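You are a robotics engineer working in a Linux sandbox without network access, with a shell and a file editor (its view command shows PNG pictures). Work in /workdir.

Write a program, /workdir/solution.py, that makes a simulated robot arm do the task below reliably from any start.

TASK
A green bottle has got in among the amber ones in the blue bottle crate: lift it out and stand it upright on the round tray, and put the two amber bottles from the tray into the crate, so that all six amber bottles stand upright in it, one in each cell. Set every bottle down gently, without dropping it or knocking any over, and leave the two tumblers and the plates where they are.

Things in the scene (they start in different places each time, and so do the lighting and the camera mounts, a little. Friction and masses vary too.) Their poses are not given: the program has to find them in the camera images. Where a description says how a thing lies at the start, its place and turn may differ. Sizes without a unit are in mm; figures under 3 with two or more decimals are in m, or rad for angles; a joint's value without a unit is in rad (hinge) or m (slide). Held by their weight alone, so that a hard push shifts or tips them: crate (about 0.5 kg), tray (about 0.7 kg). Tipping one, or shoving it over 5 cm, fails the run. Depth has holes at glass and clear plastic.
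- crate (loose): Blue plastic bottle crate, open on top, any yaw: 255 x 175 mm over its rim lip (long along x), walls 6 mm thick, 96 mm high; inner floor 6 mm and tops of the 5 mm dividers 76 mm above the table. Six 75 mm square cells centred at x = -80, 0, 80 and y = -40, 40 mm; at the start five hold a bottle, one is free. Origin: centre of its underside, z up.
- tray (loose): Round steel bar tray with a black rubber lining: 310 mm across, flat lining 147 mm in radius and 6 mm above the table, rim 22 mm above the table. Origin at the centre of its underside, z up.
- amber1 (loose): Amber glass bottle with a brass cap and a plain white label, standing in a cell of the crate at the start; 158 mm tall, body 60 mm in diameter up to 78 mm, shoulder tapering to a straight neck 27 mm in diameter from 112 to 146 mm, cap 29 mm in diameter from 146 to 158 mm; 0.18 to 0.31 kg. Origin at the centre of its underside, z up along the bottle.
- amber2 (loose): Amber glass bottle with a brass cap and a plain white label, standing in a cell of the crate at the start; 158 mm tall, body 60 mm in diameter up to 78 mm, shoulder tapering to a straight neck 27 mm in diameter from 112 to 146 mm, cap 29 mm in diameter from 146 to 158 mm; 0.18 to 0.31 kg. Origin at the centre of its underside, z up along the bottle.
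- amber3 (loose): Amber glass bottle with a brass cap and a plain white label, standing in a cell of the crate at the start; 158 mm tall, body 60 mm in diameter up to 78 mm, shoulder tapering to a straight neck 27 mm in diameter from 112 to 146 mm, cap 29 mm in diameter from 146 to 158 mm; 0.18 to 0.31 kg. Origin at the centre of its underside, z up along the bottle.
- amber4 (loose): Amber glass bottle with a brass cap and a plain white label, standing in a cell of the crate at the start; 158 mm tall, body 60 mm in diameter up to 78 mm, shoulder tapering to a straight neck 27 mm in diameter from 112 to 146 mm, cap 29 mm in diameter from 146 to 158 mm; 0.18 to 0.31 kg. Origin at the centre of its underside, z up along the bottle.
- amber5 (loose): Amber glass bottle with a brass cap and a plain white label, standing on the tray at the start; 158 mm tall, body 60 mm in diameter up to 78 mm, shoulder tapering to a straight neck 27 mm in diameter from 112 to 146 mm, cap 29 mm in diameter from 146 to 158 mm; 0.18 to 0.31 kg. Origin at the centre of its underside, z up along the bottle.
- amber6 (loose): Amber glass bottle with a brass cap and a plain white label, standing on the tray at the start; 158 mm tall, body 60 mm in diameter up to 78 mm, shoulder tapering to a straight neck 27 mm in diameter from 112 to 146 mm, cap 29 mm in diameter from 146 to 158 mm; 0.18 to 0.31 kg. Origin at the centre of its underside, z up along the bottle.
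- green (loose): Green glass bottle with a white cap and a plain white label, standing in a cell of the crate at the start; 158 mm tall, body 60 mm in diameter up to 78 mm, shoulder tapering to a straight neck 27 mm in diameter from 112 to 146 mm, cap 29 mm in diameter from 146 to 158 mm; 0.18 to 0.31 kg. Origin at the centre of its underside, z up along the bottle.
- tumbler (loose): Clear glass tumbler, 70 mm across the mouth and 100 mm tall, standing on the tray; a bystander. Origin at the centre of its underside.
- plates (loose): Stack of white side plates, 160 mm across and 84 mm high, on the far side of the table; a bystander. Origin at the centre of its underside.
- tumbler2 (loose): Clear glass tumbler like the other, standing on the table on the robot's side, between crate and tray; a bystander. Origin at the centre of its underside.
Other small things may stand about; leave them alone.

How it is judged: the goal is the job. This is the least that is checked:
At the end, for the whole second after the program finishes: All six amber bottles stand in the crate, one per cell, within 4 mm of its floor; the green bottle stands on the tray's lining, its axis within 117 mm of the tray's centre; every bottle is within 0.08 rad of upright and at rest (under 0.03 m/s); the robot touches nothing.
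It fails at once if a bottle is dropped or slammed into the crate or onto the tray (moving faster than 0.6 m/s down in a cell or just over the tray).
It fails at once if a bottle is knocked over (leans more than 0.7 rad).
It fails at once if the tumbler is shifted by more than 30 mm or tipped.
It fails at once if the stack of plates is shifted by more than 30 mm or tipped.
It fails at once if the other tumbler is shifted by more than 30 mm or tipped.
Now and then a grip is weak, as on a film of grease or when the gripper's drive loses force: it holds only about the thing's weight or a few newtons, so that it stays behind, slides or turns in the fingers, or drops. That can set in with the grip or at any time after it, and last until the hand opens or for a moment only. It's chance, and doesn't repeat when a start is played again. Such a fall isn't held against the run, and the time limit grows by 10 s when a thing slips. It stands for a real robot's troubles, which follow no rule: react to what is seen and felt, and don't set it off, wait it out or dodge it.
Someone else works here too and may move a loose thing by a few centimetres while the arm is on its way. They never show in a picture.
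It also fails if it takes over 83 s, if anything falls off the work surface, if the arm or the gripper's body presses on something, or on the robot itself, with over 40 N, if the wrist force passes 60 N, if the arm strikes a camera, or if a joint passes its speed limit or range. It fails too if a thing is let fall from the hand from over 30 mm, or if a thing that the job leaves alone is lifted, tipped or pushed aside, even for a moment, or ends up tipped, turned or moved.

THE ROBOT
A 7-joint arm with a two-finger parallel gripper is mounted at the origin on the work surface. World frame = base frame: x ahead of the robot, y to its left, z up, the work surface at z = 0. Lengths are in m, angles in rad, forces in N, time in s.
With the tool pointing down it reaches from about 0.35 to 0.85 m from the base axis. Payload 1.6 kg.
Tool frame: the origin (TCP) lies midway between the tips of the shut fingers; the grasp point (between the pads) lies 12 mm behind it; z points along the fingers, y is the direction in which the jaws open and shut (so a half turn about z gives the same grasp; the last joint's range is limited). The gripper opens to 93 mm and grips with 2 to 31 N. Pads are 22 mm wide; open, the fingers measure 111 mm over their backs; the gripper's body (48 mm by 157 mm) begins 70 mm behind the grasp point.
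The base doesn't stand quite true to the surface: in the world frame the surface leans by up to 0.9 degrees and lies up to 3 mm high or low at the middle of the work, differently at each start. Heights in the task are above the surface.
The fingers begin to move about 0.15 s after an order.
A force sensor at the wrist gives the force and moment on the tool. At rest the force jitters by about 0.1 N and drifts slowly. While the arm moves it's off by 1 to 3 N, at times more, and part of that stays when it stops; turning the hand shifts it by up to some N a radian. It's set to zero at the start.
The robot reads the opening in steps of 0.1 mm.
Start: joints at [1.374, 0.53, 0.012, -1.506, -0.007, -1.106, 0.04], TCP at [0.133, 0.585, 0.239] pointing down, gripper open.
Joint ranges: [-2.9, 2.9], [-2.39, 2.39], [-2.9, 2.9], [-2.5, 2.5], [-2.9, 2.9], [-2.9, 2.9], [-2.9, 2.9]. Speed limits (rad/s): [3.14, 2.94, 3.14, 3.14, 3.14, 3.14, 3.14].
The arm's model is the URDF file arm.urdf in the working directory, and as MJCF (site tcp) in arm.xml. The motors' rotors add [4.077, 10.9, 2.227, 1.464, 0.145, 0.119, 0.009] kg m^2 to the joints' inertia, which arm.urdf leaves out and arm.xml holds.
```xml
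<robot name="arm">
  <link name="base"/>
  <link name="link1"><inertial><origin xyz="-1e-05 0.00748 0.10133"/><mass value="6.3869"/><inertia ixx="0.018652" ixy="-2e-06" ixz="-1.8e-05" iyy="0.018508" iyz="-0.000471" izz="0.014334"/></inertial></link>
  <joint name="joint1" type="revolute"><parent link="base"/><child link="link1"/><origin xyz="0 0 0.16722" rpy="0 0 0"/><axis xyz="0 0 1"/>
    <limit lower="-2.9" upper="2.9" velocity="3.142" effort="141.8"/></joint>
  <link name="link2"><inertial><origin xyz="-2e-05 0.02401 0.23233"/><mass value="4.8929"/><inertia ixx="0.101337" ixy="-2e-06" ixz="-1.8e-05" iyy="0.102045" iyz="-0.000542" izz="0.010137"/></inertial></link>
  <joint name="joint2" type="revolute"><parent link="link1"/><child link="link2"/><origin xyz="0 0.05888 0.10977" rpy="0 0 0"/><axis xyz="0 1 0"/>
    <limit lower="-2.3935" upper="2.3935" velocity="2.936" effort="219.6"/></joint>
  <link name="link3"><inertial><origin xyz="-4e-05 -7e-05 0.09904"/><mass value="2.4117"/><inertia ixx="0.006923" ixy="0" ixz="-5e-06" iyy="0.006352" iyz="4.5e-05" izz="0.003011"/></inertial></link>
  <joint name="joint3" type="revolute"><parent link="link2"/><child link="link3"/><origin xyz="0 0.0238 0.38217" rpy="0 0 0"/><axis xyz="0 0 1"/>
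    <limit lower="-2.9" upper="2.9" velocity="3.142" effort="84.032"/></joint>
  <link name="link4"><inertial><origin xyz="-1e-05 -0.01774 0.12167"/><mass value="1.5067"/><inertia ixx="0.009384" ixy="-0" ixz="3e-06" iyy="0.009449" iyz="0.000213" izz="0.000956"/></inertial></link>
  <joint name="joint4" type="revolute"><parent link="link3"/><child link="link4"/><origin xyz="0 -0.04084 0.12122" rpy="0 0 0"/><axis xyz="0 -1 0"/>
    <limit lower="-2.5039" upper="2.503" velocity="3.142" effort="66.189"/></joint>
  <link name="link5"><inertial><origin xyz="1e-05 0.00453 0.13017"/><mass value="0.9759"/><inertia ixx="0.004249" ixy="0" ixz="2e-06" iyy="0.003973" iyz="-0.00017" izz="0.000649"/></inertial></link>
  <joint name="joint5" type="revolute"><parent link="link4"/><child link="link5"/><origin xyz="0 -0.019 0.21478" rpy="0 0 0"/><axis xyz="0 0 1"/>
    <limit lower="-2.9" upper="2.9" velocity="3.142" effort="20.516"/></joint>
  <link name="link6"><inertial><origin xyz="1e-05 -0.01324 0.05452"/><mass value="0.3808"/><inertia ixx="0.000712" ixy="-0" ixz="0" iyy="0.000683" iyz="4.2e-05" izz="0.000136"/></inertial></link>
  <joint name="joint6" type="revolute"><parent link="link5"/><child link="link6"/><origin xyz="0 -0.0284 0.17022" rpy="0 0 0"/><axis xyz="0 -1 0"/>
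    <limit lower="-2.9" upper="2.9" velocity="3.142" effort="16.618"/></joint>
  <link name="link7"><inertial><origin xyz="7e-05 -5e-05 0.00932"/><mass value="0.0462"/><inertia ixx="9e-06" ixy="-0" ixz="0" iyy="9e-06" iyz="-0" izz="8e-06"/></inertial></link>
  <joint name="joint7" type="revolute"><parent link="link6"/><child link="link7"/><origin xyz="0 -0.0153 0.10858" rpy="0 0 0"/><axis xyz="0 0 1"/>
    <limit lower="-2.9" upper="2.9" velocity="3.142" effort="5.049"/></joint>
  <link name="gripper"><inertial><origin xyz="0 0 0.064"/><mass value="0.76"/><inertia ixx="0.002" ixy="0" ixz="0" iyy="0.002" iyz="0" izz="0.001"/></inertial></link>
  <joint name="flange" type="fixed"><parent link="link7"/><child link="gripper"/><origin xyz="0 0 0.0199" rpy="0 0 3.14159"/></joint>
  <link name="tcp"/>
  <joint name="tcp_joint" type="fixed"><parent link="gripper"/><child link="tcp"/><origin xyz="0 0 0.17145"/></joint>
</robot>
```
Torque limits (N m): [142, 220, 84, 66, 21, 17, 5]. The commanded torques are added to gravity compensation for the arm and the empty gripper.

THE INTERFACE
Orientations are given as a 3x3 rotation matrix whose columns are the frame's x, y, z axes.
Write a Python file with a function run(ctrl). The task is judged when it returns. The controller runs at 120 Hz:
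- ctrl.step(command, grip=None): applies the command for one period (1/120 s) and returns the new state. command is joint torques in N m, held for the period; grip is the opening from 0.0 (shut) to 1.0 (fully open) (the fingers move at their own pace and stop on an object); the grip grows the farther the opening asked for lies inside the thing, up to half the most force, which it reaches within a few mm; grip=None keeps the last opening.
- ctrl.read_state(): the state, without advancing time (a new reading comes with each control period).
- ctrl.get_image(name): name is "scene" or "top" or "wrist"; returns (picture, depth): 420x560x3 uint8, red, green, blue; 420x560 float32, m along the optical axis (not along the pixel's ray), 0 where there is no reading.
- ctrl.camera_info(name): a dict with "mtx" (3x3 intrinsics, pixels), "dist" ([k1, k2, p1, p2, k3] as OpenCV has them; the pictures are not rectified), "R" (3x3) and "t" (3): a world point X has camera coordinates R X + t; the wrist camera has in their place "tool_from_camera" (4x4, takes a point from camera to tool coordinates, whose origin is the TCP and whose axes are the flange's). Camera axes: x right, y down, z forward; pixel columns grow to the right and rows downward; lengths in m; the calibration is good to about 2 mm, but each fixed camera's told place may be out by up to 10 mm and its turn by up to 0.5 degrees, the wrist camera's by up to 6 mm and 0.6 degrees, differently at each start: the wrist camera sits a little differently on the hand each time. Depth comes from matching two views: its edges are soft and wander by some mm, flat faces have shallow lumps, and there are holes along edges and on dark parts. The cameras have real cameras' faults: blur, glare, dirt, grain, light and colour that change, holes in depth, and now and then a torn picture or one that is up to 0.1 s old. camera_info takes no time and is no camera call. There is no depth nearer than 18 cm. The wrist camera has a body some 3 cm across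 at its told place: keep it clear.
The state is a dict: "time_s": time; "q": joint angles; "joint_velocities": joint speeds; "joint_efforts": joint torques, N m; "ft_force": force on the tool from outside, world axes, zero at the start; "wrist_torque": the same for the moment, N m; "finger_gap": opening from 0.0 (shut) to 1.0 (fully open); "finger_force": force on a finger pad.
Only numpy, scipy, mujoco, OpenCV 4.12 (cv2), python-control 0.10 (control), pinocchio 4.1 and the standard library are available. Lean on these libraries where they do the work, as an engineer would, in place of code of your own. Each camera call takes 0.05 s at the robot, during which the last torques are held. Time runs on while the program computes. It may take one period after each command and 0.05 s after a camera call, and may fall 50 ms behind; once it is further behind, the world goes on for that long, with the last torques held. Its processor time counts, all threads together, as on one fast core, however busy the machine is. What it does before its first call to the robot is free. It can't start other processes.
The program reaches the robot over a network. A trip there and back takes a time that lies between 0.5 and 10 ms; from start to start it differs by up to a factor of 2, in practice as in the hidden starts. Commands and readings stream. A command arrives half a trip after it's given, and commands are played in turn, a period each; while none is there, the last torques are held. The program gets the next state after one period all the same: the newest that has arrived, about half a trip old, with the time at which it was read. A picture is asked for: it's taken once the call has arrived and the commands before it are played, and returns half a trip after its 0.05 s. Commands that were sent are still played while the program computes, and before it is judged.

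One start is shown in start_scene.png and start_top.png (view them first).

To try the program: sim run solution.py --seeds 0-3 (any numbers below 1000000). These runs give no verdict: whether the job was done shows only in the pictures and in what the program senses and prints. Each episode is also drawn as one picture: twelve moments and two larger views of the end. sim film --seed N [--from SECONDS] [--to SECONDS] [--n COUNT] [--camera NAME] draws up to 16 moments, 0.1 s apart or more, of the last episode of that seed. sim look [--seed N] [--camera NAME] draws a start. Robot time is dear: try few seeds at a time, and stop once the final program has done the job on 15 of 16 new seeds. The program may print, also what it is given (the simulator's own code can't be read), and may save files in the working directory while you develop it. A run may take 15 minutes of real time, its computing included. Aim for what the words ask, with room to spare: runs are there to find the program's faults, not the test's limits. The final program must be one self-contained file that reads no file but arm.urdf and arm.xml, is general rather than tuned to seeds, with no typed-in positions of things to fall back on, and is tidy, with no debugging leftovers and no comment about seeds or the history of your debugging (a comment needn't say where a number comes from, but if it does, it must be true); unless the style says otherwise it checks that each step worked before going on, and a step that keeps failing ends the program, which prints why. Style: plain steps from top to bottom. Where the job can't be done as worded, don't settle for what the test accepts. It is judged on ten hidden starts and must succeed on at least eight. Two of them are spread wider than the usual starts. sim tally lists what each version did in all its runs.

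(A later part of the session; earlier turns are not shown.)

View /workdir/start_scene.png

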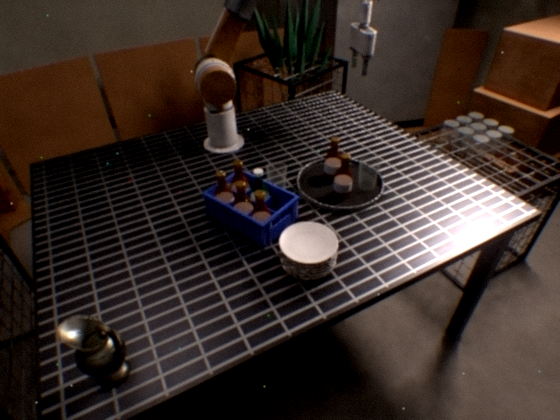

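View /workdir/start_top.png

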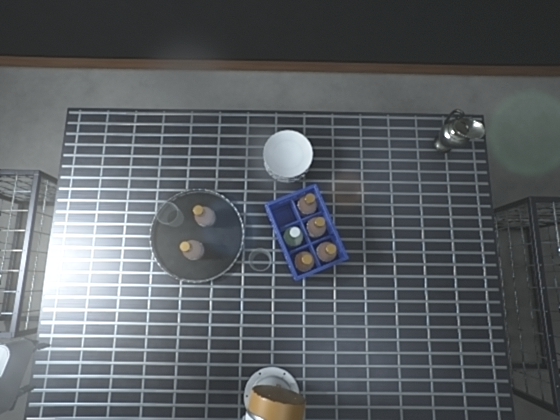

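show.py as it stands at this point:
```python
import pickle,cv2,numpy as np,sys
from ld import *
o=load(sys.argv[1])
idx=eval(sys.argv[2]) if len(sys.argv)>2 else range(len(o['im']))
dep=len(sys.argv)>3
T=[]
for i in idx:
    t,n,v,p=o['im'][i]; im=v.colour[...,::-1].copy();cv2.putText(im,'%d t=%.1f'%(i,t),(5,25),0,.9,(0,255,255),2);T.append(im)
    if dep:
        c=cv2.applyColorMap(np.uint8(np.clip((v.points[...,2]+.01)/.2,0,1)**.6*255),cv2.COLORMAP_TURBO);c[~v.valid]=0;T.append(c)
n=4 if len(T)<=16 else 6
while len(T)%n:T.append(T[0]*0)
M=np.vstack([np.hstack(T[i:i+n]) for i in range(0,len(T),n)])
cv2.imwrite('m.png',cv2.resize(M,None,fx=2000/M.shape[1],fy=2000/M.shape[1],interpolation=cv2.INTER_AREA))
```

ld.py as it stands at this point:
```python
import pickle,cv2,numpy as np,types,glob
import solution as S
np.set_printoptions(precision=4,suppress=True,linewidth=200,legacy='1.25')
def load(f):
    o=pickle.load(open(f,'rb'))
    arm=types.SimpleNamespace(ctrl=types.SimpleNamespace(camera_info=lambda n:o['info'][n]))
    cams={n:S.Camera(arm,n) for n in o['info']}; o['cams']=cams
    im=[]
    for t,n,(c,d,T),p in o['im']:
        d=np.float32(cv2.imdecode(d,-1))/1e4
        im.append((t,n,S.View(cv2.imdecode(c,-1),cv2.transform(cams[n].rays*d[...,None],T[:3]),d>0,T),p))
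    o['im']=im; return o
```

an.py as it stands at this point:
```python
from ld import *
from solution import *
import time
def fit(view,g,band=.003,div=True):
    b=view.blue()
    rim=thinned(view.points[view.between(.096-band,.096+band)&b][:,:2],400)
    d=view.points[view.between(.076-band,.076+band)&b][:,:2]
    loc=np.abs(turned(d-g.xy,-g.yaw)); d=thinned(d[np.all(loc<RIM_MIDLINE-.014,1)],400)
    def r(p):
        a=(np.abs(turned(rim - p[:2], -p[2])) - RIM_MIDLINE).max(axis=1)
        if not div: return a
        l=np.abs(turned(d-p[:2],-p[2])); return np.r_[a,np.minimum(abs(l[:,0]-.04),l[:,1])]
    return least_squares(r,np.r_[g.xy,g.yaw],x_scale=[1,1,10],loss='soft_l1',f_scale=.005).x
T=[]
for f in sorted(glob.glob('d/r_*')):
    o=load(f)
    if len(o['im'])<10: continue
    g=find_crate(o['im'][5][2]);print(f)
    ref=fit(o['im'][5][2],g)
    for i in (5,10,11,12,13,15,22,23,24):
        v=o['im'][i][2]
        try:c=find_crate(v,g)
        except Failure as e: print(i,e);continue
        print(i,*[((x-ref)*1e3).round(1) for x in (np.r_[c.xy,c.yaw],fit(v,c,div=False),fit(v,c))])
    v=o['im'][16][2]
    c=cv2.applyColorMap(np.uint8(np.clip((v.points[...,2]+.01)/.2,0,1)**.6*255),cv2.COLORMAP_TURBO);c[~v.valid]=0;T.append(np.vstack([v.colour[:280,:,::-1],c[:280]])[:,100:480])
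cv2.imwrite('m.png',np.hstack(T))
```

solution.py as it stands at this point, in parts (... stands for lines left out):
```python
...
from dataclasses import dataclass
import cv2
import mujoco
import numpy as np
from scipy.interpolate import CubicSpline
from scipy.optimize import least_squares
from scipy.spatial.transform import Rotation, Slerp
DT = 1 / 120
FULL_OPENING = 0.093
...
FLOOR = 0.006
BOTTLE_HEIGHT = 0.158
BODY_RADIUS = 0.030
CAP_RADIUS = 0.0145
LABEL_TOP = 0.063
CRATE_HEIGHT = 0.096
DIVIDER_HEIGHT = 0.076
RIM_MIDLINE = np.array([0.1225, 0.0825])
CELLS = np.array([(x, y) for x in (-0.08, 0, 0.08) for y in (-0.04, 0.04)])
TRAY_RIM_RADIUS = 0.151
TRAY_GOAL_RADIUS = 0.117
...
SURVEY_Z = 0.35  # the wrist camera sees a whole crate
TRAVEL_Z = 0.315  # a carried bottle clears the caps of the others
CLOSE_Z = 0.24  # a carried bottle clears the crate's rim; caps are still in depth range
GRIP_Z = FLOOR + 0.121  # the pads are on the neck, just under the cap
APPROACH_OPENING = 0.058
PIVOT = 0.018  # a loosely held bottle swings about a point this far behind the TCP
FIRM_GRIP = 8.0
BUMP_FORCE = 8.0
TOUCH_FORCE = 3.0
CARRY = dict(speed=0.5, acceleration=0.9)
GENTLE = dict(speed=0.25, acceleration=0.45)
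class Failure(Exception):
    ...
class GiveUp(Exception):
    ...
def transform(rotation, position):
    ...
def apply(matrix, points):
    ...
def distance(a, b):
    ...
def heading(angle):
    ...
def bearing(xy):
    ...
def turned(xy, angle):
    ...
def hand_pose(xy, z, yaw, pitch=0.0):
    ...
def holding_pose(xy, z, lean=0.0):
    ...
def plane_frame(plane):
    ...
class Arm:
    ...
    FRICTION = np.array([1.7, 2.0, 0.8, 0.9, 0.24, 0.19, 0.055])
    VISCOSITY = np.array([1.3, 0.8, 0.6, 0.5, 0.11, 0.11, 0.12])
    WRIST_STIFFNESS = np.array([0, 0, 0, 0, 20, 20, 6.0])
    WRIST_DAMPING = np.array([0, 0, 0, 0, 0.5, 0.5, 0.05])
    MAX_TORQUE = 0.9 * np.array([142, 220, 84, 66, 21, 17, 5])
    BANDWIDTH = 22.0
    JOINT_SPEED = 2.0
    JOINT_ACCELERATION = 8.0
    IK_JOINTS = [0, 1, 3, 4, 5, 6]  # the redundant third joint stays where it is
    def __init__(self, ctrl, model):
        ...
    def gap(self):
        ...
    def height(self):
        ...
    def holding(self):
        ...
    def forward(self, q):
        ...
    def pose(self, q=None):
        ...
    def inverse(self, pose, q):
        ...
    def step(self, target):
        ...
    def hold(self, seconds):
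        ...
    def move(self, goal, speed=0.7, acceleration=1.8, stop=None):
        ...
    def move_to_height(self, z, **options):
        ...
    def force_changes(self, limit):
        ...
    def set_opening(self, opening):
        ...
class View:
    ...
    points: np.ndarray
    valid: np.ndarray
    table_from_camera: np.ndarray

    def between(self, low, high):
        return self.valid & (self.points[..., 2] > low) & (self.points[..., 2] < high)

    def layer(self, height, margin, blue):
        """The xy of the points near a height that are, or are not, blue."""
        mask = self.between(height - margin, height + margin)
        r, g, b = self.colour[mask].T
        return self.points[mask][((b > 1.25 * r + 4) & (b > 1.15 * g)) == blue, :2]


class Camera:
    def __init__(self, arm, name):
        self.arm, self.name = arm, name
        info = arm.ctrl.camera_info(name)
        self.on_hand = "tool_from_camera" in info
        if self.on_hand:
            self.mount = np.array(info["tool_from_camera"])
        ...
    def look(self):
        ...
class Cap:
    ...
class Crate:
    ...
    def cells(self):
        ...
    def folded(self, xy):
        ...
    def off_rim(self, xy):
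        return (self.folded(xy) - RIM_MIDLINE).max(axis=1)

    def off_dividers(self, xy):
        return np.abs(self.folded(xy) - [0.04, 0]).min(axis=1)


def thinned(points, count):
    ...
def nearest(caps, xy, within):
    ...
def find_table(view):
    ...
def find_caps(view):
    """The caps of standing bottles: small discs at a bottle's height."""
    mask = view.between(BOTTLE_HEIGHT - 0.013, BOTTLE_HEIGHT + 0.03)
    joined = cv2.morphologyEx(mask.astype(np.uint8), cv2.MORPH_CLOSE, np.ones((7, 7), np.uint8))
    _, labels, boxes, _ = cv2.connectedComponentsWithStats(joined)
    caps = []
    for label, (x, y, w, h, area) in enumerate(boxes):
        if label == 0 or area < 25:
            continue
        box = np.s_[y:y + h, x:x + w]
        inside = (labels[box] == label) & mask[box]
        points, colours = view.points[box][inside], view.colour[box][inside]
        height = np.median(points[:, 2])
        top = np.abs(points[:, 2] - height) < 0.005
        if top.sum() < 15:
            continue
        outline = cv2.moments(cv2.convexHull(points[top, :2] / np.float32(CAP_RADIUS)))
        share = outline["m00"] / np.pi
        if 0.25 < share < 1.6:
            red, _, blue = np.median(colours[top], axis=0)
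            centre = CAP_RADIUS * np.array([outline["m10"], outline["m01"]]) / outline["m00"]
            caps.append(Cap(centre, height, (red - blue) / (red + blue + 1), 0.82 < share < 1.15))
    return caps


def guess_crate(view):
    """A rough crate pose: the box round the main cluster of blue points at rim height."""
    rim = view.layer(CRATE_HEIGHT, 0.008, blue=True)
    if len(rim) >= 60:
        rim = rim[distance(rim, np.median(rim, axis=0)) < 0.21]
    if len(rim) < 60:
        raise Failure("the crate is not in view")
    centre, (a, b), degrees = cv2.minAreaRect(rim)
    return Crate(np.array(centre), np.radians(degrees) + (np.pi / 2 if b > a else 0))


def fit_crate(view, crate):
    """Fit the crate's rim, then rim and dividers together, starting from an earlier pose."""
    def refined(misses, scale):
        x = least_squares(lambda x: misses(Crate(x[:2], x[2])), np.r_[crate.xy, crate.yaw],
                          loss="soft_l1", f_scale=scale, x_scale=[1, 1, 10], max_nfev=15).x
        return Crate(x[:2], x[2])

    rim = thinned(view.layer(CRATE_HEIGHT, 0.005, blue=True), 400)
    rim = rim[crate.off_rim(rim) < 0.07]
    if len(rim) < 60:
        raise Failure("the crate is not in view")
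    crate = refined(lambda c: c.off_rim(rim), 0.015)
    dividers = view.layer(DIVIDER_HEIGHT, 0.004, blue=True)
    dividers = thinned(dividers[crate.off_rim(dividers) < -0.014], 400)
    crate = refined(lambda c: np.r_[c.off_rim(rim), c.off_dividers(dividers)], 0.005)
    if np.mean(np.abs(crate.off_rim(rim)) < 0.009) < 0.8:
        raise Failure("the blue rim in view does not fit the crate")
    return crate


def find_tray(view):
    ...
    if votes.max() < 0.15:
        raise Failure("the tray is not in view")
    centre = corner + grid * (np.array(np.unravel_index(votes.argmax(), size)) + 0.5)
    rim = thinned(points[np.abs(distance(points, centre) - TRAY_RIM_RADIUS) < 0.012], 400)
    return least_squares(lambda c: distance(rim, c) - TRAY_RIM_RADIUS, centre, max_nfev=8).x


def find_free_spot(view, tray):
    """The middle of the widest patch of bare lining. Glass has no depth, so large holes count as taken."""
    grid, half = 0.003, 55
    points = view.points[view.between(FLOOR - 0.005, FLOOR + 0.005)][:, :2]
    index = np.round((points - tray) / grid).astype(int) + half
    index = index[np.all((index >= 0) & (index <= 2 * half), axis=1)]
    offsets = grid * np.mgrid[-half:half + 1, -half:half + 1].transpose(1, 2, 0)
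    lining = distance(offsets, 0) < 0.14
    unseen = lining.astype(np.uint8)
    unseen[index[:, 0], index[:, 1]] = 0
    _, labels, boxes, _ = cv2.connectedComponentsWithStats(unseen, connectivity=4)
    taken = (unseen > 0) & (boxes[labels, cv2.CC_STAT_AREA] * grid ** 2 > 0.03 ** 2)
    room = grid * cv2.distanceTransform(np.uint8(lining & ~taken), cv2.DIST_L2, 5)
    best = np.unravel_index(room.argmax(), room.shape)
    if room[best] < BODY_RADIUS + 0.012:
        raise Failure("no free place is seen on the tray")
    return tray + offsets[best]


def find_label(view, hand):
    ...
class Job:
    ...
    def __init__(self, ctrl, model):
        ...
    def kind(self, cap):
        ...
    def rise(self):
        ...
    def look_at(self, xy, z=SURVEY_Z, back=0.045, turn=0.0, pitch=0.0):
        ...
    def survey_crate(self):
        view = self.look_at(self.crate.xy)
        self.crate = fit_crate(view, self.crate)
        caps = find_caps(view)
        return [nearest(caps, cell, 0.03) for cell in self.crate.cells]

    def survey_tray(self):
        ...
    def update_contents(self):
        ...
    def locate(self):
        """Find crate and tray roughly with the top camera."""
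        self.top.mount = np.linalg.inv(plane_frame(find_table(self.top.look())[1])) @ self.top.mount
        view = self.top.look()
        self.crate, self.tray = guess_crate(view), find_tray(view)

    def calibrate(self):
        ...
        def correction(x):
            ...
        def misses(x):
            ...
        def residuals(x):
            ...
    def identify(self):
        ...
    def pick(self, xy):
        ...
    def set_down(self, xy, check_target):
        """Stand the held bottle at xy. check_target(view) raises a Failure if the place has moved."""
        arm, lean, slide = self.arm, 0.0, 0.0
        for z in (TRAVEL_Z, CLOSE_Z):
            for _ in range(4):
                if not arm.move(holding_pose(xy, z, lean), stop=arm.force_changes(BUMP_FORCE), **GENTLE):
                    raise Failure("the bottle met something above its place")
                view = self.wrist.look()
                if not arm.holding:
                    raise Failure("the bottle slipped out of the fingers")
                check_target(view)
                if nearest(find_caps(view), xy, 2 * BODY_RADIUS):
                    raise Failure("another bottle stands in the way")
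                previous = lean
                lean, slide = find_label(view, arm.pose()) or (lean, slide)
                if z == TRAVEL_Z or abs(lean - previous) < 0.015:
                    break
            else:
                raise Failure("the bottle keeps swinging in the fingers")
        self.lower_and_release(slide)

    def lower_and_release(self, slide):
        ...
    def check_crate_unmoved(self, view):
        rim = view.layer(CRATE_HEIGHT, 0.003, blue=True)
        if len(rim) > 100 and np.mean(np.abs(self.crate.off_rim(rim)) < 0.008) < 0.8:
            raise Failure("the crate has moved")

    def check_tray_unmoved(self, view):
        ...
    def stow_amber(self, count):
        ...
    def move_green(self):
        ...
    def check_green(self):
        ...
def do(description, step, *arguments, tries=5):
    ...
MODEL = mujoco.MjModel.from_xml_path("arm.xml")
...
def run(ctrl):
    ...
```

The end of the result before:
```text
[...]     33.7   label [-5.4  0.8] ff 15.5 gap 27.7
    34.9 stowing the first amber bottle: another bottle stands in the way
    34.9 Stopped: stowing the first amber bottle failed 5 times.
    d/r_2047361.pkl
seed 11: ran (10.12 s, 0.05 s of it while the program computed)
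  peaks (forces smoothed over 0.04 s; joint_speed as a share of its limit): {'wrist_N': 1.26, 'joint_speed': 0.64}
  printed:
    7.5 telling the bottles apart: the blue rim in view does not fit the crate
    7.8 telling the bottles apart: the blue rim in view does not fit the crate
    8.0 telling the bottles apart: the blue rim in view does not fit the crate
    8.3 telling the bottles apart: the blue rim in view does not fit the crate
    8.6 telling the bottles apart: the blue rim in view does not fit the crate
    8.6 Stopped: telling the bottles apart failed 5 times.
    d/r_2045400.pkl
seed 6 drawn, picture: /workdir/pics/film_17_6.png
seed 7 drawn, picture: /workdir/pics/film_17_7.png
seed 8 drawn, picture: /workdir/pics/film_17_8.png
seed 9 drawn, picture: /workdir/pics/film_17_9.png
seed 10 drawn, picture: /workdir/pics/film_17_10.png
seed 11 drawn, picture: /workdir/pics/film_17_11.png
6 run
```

```bash
cd /workdir; python show.py d/r_2045400.pkl "[1,2,3,4,5,6]" d; cat > an.py <<'E'
from ld import *
from solution import *
o=load('d/r_2045400.pkl')
print(guess_crate(o['im'][1][2]))
for i in (2,3,4,5):
    v=o['im'][i][2]; print(guess_crate(v),len(v.layer(.096,.005,True)),len(v.layer(.096,.005,False)),[(c.xy,c.height) for c in find_caps(v)])
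E
python an.py
```

View /workdir/m.png

```text
Crate(xy=array([0.3864, 0.1863]), yaw=1.754630891378406)
Crate(xy=array([0.4757, 0.1932]), yaw=0.17830863847964962) 113 19 [(array([0.5366, 0.2458]), 0.15619373), (array([0.4591, 0.2328]), 0.1554636), (array([0.38  , 0.2144]), 0.1545468), (array([0.5528, 0.1656]), 0.15702084), (array([0.4699, 0.151 ]), 0.15635368)]
Crate(xy=array([0.4725, 0.1215]), yaw=0.16826515892917465) 6 4 [(array([0.5432, 0.1641]), 0.15418437), (array([0.4535, 0.2325]), 0.15285793), (array([0.4641, 0.1501]), 0.15406767), (array([0.3736, 0.2137]), 0.15242757)]
Crate(xy=array([0.4032, 0.1863]), yaw=1.7585035270775449) 3 201 [(array([0.4579, 0.1562]), 0.15534931), (array([0.5244, 0.2508]), 0.15402044), (array([0.4475, 0.2381]), 0.15426683), (array([0.3684, 0.2194]), 0.15445477)]
Crate(xy=array([0.4444, 0.1923]), yaw=0.17734409146709335) 4752 0 [(array([0.4554, 0.2375]), 0.16454367), (array([0.4661, 0.1556]), 0.16456547), (array([0.3764, 0.2192]), 0.16450122)]
```

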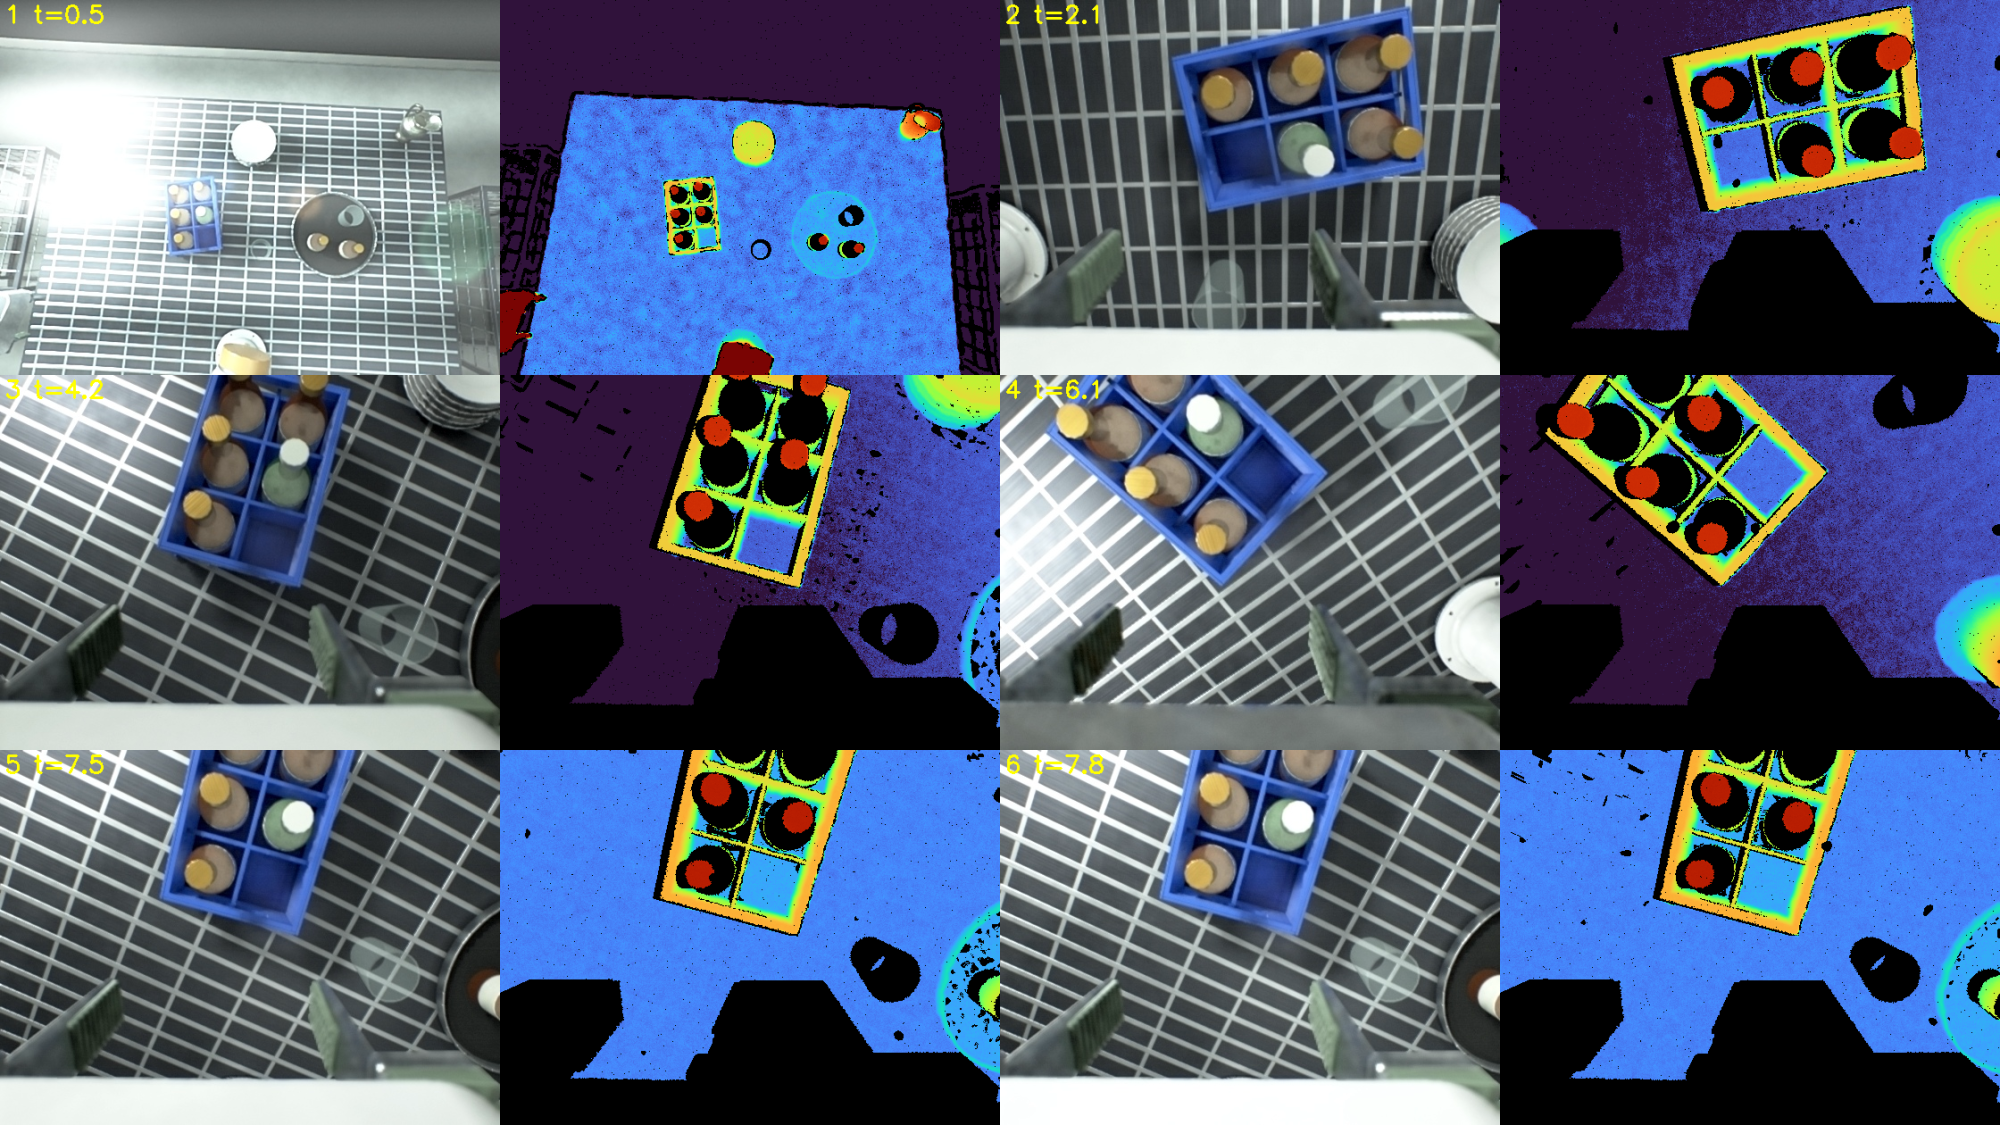

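```bash
cd /workdir; python - <<'E'
s=open('solution.py').read()
def rep(a,b,n=1):
    global s
    assert s.count(a)==n,(a,s.count(a)); s=s.replace(a,b)
def between(a,b,new):
    global s
    i=s.index(a);j=s.index(b,i);s=s[:i]+new+s[j:]
between("    def layer(self","class Camera",'''    def layer(self, height, margin):
        """The xy of the points near a height."""
        return self.points[self.between(height - margin, height + margin)][:, :2]


''')
between("def guess_crate","def find_free_spot",'''def match_outline(points, off_outlines):
    """Slide outlines over the points. Returns the share of the best one that is seen, its index and its centre.

    Each outline is a function that gives the distance to it of points given relative to its centre.
    """
    grid, corner, size = 0.005, np.array([0.1, -0.7]), (180, 280)
    index = np.floor((points - corner) / grid).astype(int)
    index = index[np.all((index >= 0) & (index < size), axis=1)]
    marks = np.zeros(size, np.float32)
    marks[index[:, 0], index[:, 1]] = 1
    offsets = grid * np.mgrid[-36:37, -36:37].transpose(1, 2, 0)
    votes = []
    for off_outline in off_outlines:
        off = np.abs(off_outline(offsets))
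        on, beside = off < 0.006, np.abs(off - 0.022) < 0.005
        kernel = np.float32(on / on.sum() - beside / beside.sum())
        votes.append(cv2.filter2D(marks, -1, kernel, borderType=cv2.BORDER_CONSTANT))
    best, *cell = np.unravel_index(np.argmax(votes), (len(votes), *size))
    return np.max(votes), best, corner + grid * (np.array(cell) + 0.5)


def guess_crate(view, yaws):
    """The rough pose, out of the given yaws, of a rectangle like the crate's rim."""
    seen, best, centre = match_outline(view.layer(CRATE_HEIGHT, 0.007), [Crate(np.zeros(2), yaw).off_rim for yaw in yaws])
    if seen < 0.2:
        raise Failure("the crate is not in view")
    return Crate(centre, yaws[best])


def find_crate(view, earlier):
    """Fit the crate's rim and dividers. The cells keep the order they had in the earlier pose."""
    crate = guess_crate(view, earlier.yaw + np.linspace(-0.45, 0.45, 7))
    rim, dividers = view.layer(CRATE_HEIGHT, 0.004), view.layer(DIVIDER_HEIGHT, 0.003)
    rim = thinned(rim[np.abs(crate.off_rim(rim)) < 0.025], 400)
    dividers = thinned(dividers[crate.off_rim(dividers) < -0.02], 400)
    if len(rim) < 60:
        raise Failure("too little of the crate is in view")

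    def misses(x):
        fitted = Crate(x[:2], x[2])
        return np.r_[fitted.off_rim(rim), fitted.off_dividers(dividers)]

    fit = least_squares(misses, np.r_[crate.xy, crate.yaw], loss="soft_l1", f_scale=0.005, x_scale=[1, 1, 10], max_nfev=15)
    if np.mean(np.abs(fit.fun) < 0.007) < 0.8:
        raise Failure("what is in view does not fit the crate")
    return Crate(fit.x[:2], fit.x[2])


def find_tray(view):
    """The centre of the tray's rim."""
    points = view.layer(0.0205, 0.0075)
    seen, _, centre = match_outline(points, [lambda xy: distance(xy, 0) - TRAY_RIM_RADIUS])
    if seen < 0.15:
        raise Failure("the tray is not in view")
    rim = thinned(points[np.abs(distance(points, centre) - TRAY_RIM_RADIUS) < 0.012], 400)
    return least_squares(lambda c: distance(rim, c) - TRAY_RIM_RADIUS, centre, max_nfev=8).x


''')
rep("RIM_MIDLINE).max(axis=1)","RIM_MIDLINE).max(axis=-1)")
rep("[0.04, 0]).min(axis=1)","[0.04, 0]).min(axis=-1)")
rep("points = view.points[view.between(FLOOR - 0.005, FLOOR + 0.005)][:, :2]\n    index = np.round((points - tray)","index = np.round((view.layer(FLOOR, 0.005) - tray)")
rep("fit_crate(","find_crate(",2)
rep("guess_crate(view), find_tray","guess_crate(view, np.radians(np.arange(0, 180, 9))), find_tray")
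rep("view.layer(CRATE_HEIGHT, 0.003, blue=True)\n","view.layer(CRATE_HEIGHT, 0.003)\n        rim = rim[self.crate.off_rim(rim) < 0.04]\n")
rep("BOTTLE_HEIGHT - 0.013","BOTTLE_HEIGHT - 0.018")
rep("if nearest(find_caps(view), xy, 2 * BODY_RADIUS):","if z == TRAVEL_Z and nearest(find_caps(view), xy, 2 * BODY_RADIUS):")
open('solution.py','w').write(s)
E
cat > an.py <<'E'
from ld import *
from solution import *
import solution,time
mo=solution.match_outline
last=[0]
def m2(*a):
    r=mo(*a);last[0]=r[0];return r
solution.match_outline=m2
for f in sorted(glob.glob('d/r_*')+glob.glob('d/old/*')):
    o=load(f);v=o['im'][1][2];t=time.time()
    g=guess_crate(v,np.radians(np.arange(0,180,9)));a=last[0];tr=find_tray(v);print(f,g,a,tr,last[0],time.time()-t)
    for i in (5,6,10,11,12,16,17):
        if i>=len(o['im']):break
        v=o['im'][i][2];t=time.time()
        try:c=find_crate(v,g);s='%s %.3f'%(c.xy,c.yaw)
        except Failure as e:s=str(e)
        s+=' %.2f'%last[0]
        try:s+='   | %s'%find_tray(v)
        except Failure as e:s+='   | -'
        print('  ',i,s,'%.2f'%last[0],'%.3f'%(time.time()-t))
E
python an.py
```

```text
d/old/r_1995562.pkl Crate(xy=array([0.5075, 0.2325]), yaw=2.356194490192345) 0.45689654 [ 0.5905 -0.1912] 0.22558515 0.052731990814208984
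d/old/r_1999529.pkl Crate(xy=array([ 0.5425, -0.2625]), yaw=1.7278759594743862) 0.3871795 [0.5836 0.1771] 0.24536468 0.04988980293273926
   5 [ 0.5477 -0.2596] 1.798 0.74   | - 0.14 0.026
   6 the crate is not in view 0.16   | [0.5821 0.1766] 0.56 0.020
   10 [ 0.5474 -0.2598] 1.797 0.54   | [0.582  0.1754] 0.20 0.025
   11 [ 0.5481 -0.2598] 1.795 0.41   | - 0.07 0.023
   12 [ 0.5478 -0.2599] 1.796 0.71   | - 0.14 0.024
   16 [ 0.5473 -0.2593] 1.788 0.26   | [0.5807 0.1763] 0.37 0.024
   17 the crate is not in view 0.13   | [0.583  0.1763] 0.56 0.020
d/old/r_1999590.pkl Crate(xy=array([ 0.5325, -0.3275]), yaw=0.47123889803846897) 0.45037386 [0.5682 0.2687] 0.23583105 0.054553985595703125
   5 [ 0.5328 -0.3193] 0.515 0.80   | - 0.06 0.024
   6 the crate is not in view 0.00   | [0.5643 0.2744] 0.57 0.020
   10 [ 0.5327 -0.3185] 0.513 0.65   | - 0.08 0.024
   11 [ 0.5334 -0.3184] 0.519 0.66   | - 0.08 0.025
   12 [ 0.5327 -0.3192] 0.515 0.80   | - 0.07 0.028
   16 the crate is not in view 0.00   | [0.5627 0.2731] 0.39 0.020
   17 the crate is not in view 0.01   | [0.5648 0.2745] 0.53 0.020
d/old/r_1999750.pkl Crate(xy=array([0.5225, 0.2075]), yaw=0.47123889803846897) 0.33229655 [ 0.5153 -0.2484] 0.258909 0.052306413650512695
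   5 [0.5267 0.205 ] 0.509 0.74   | [ 0.5191 -0.2515] 0.25 0.025
   6 the crate is not in view 0.01   | [ 0.5196 -0.2527] 0.55 0.021
   10 [0.5267 0.2047] 0.505 0.51   | [ 0.5187 -0.2517] 0.36 0.026
   11 [0.527  0.2049] 0.508 0.48   | [ 0.5182 -0.2515] 0.39 0.025
   12 [0.5265 0.2049] 0.507 0.75   | [ 0.5195 -0.2518] 0.28 0.026
   16 the crate is not in view 0.11   | [ 0.5185 -0.2517] 0.39 0.020
   17 the crate is not in view 0.04   | [ 0.5196 -0.2536] 0.55 0.020
d/old/r_2001561.pkl Crate(xy=array([ 0.5975, -0.2325]), yaw=1.413716694115407) 0.44102564 [0.5613 0.3044] 0.28634828 0.05166149139404297
   5 [ 0.5941 -0.2312] 1.413 0.93   | - 0.09 0.023
   6 the crate is not in view 0.02   | [0.5591 0.3047] 0.61 0.021
   10 [ 0.5936 -0.2309] 1.416 0.72   | - 0.08 0.024
   11 [ 0.5939 -0.2313] 1.415 0.57   | - 0.08 0.023
   12 [ 0.5942 -0.2311] 1.415 0.92   | - 0.08 0.024
   16 the crate is not in view 0.00   | [0.5581 0.3045] 0.39 0.020
   17 the crate is not in view 0.11   | [0.5596 0.3053] 0.52 0.020
d/old/r_2004793.pkl Crate(xy=array([0.5075, 0.1925]), yaw=1.7278759594743862) 0.31386948 [ 0.4466 -0.2885] 0.23235731 0.049041748046875
   5 [0.5095 0.2014] 1.815 0.82   | [ 0.4482 -0.2793] 0.24 0.025
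   6 the crate is not in view 0.01   | [ 0.4475 -0.2818] 0.58 0.020
   10 [0.509  0.2011] 1.815 0.70   | [ 0.4476 -0.2793] 0.34 0.025
   11 [0.5095 0.2016] 1.819 0.65   | [ 0.4471 -0.2794] 0.16 0.024
   12 [0.5096 0.2015] 1.813 0.78   | [ 0.4483 -0.2795] 0.27 0.026
   16 the crate is not in view 0.00   | [ 0.4462 -0.2804] 0.35 0.020
   17 the crate is not in view 0.00   | [ 0.4483 -0.2822] 0.50 0.019
d/r_2044182.pkl Crate(xy=array([0.5075, 0.1925]), yaw=1.7278759594743862) 0.30874127 [ 0.4466 -0.2885] 0.1913737 0.04721355438232422
   5 [0.5098 0.2014] 1.815 0.80   | [ 0.4478 -0.2791] 0.26 0.025
   6 the crate is not in view 0.00   | [ 0.4478 -0.2813] 0.68 0.020
   10 [0.5095 0.2017] 1.814 0.64   | - 0.07 0.024
   11 [0.5093 0.2012] 1.817 0.69   | [ 0.4481 -0.2793] 0.25 0.026
   12 [0.5098 0.2017] 1.816 0.66   | - 0.15 0.023
   16 [0.5094 0.2017] 1.814 0.65   | - 0.09 0.024
   17 [0.5093 0.201 ] 1.815 0.68   | [ 0.4475 -0.2795] 0.27 0.024
d/r_2044273.pkl Crate(xy=array([ 0.4475, -0.3125]), yaw=1.7278759594743862) 0.34312356 [0.586  0.2552] 0.18602611 0.04698538780212402
   5 [ 0.4414 -0.3163] 1.744 0.91   | - 0.08 0.024
   6 the crate is not in view 0.02   | [0.5748 0.2514] 0.66 0.020
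   10 [ 0.441  -0.3165] 1.744 0.50   | - 0.06 0.023
   11 [ 0.441  -0.3161] 1.744 0.65   | - 0.06 0.023
   12 [ 0.4414 -0.3163] 1.745 0.61   | - 0.07 0.023
   16 [ 0.4411 -0.3166] 1.746 0.50   | - 0.07 0.023
   17 [ 0.441 -0.316] 1.744 0.63   | - 0.06 0.023
d/r_2044527.pkl Crate(xy=array([0.5075, 0.2325]), yaw=2.356194490192345) 0.4525862 [ 0.5906 -0.1913] 0.22558515 0.04912090301513672
   5 [0.5125 0.2354] 2.355 0.87   | [ 0.5905 -0.1872] 0.36 0.026
   6 the crate is not in view 0.07   | [ 0.5909 -0.19  ] 0.67 0.021
   10 [0.5134 0.2347] 2.351 0.59   | [ 0.5918 -0.1876] 0.23 0.027
   11 [0.5122 0.2354] 2.355 0.70   | [ 0.5901 -0.1869] 0.33 0.024
   12 [0.5132 0.235 ] 2.354 0.57   | [ 0.5914 -0.1875] 0.34 0.025
   16 [0.5134 0.2347] 2.353 0.59   | [ 0.5918 -0.1877] 0.23 0.025
   17 [0.5123 0.2355] 2.354 0.70   | [ 0.5903 -0.1869] 0.33 0.026
d/r_2044627.pkl Crate(xy=array([ 0.5975, -0.2275]), yaw=1.413716694115407) 0.46363637 [0.5613 0.3057] 0.28501138 0.04848623275756836
   5 [ 0.5941 -0.2312] 1.419 0.92   | - 0.08 0.025
   6 the crate is not in view 0.07   | [0.5592 0.3047] 0.68 0.021
   10 [ 0.5942 -0.2321] 1.418 0.56   | - 0.05 0.023
   11 [ 0.5939 -0.231 ] 1.417 0.80   | - 0.09 0.024
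   12 [ 0.5944 -0.232 ] 1.415 0.56   | - 0.08 0.023
   16 [ 0.5943 -0.2318] 1.416 0.56   | - 0.06 0.023
   17 [ 0.5941 -0.2308] 1.416 0.80   | - 0.09 0.024
d/r_2045400.pkl Crate(xy=array([0.4475, 0.1925]), yaw=0.15707963267948966) 0.3794872 [ 0.4223 -0.3139] 0.24331549 0.04857182502746582
   5 [0.4614 0.1961] 0.180 0.64   | [ 0.4283 -0.3107] 0.32 0.025
   6 [0.4614 0.1964] 0.180 0.64   | [ 0.4279 -0.3107] 0.33 0.025
d/r_2047361.pkl Crate(xy=array([0.5025, 0.3025]), yaw=0.9424777960769379) 0.34873405 [ 0.6083 -0.1826] 0.2419786 0.0555262565612793
   5 [0.5024 0.2987] 0.940 0.94   | [ 0.6073 -0.1823] 0.33 0.027
   6 the crate is not in view 0.00   | [ 0.607  -0.1848] 0.64 0.022
   10 [0.5021 0.2977] 0.939 0.47   | [ 0.607  -0.1828] 0.26 0.026
   11 [0.5022 0.2984] 0.943 0.66   | [ 0.6071 -0.1826] 0.29 0.026
   12 [0.5017 0.2979] 0.938 0.58   | [ 0.6068 -0.1826] 0.36 0.025
   16 [0.5024 0.2975] 0.941 0.47   | [ 0.6071 -0.1824] 0.26 0.024
   17 [0.5025 0.2982] 0.942 0.65   | [ 0.6074 -0.1824] 0.28 0.026
```

```bash
cd /workdir; cat > an.py <<'E'
from ld import *
from solution import *
for f in sorted(glob.glob('d/r_*')+glob.glob('d/old/*')):
    o=load(f);v=o['im'][1][2];s=''
    for lo in (.010,.0115,.013):
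        p=v.layer((lo+.028)/2,(.028-lo)/2);fn=[lambda xy: distance(xy, 0) - TRAY_RIM_RADIUS]
        a,_,c=match_outline(p,fn);b=match_outline(p[distance(p,c)>.17],fn)[0];s+='  %.2f/%.2f'%(a,b)
    print(s)
E
python an.py
```

```text
  0.44/0.11  0.34/0.10  0.23/0.08
  0.51/0.09  0.38/0.09  0.25/0.08
  0.49/0.09  0.36/0.09  0.24/0.09
  0.49/0.11  0.39/0.09  0.26/0.08
  0.53/0.09  0.41/0.08  0.29/0.07
  0.54/0.08  0.38/0.07  0.23/0.06
  0.51/0.08  0.35/0.07  0.19/0.06
  0.44/0.09  0.33/0.07  0.19/0.07
  0.43/0.11  0.35/0.09  0.23/0.08
  0.55/0.09  0.41/0.09  0.29/0.08
  0.45/0.08  0.35/0.07  0.24/0.07
  0.48/0.09  0.35/0.07  0.24/0.07
```

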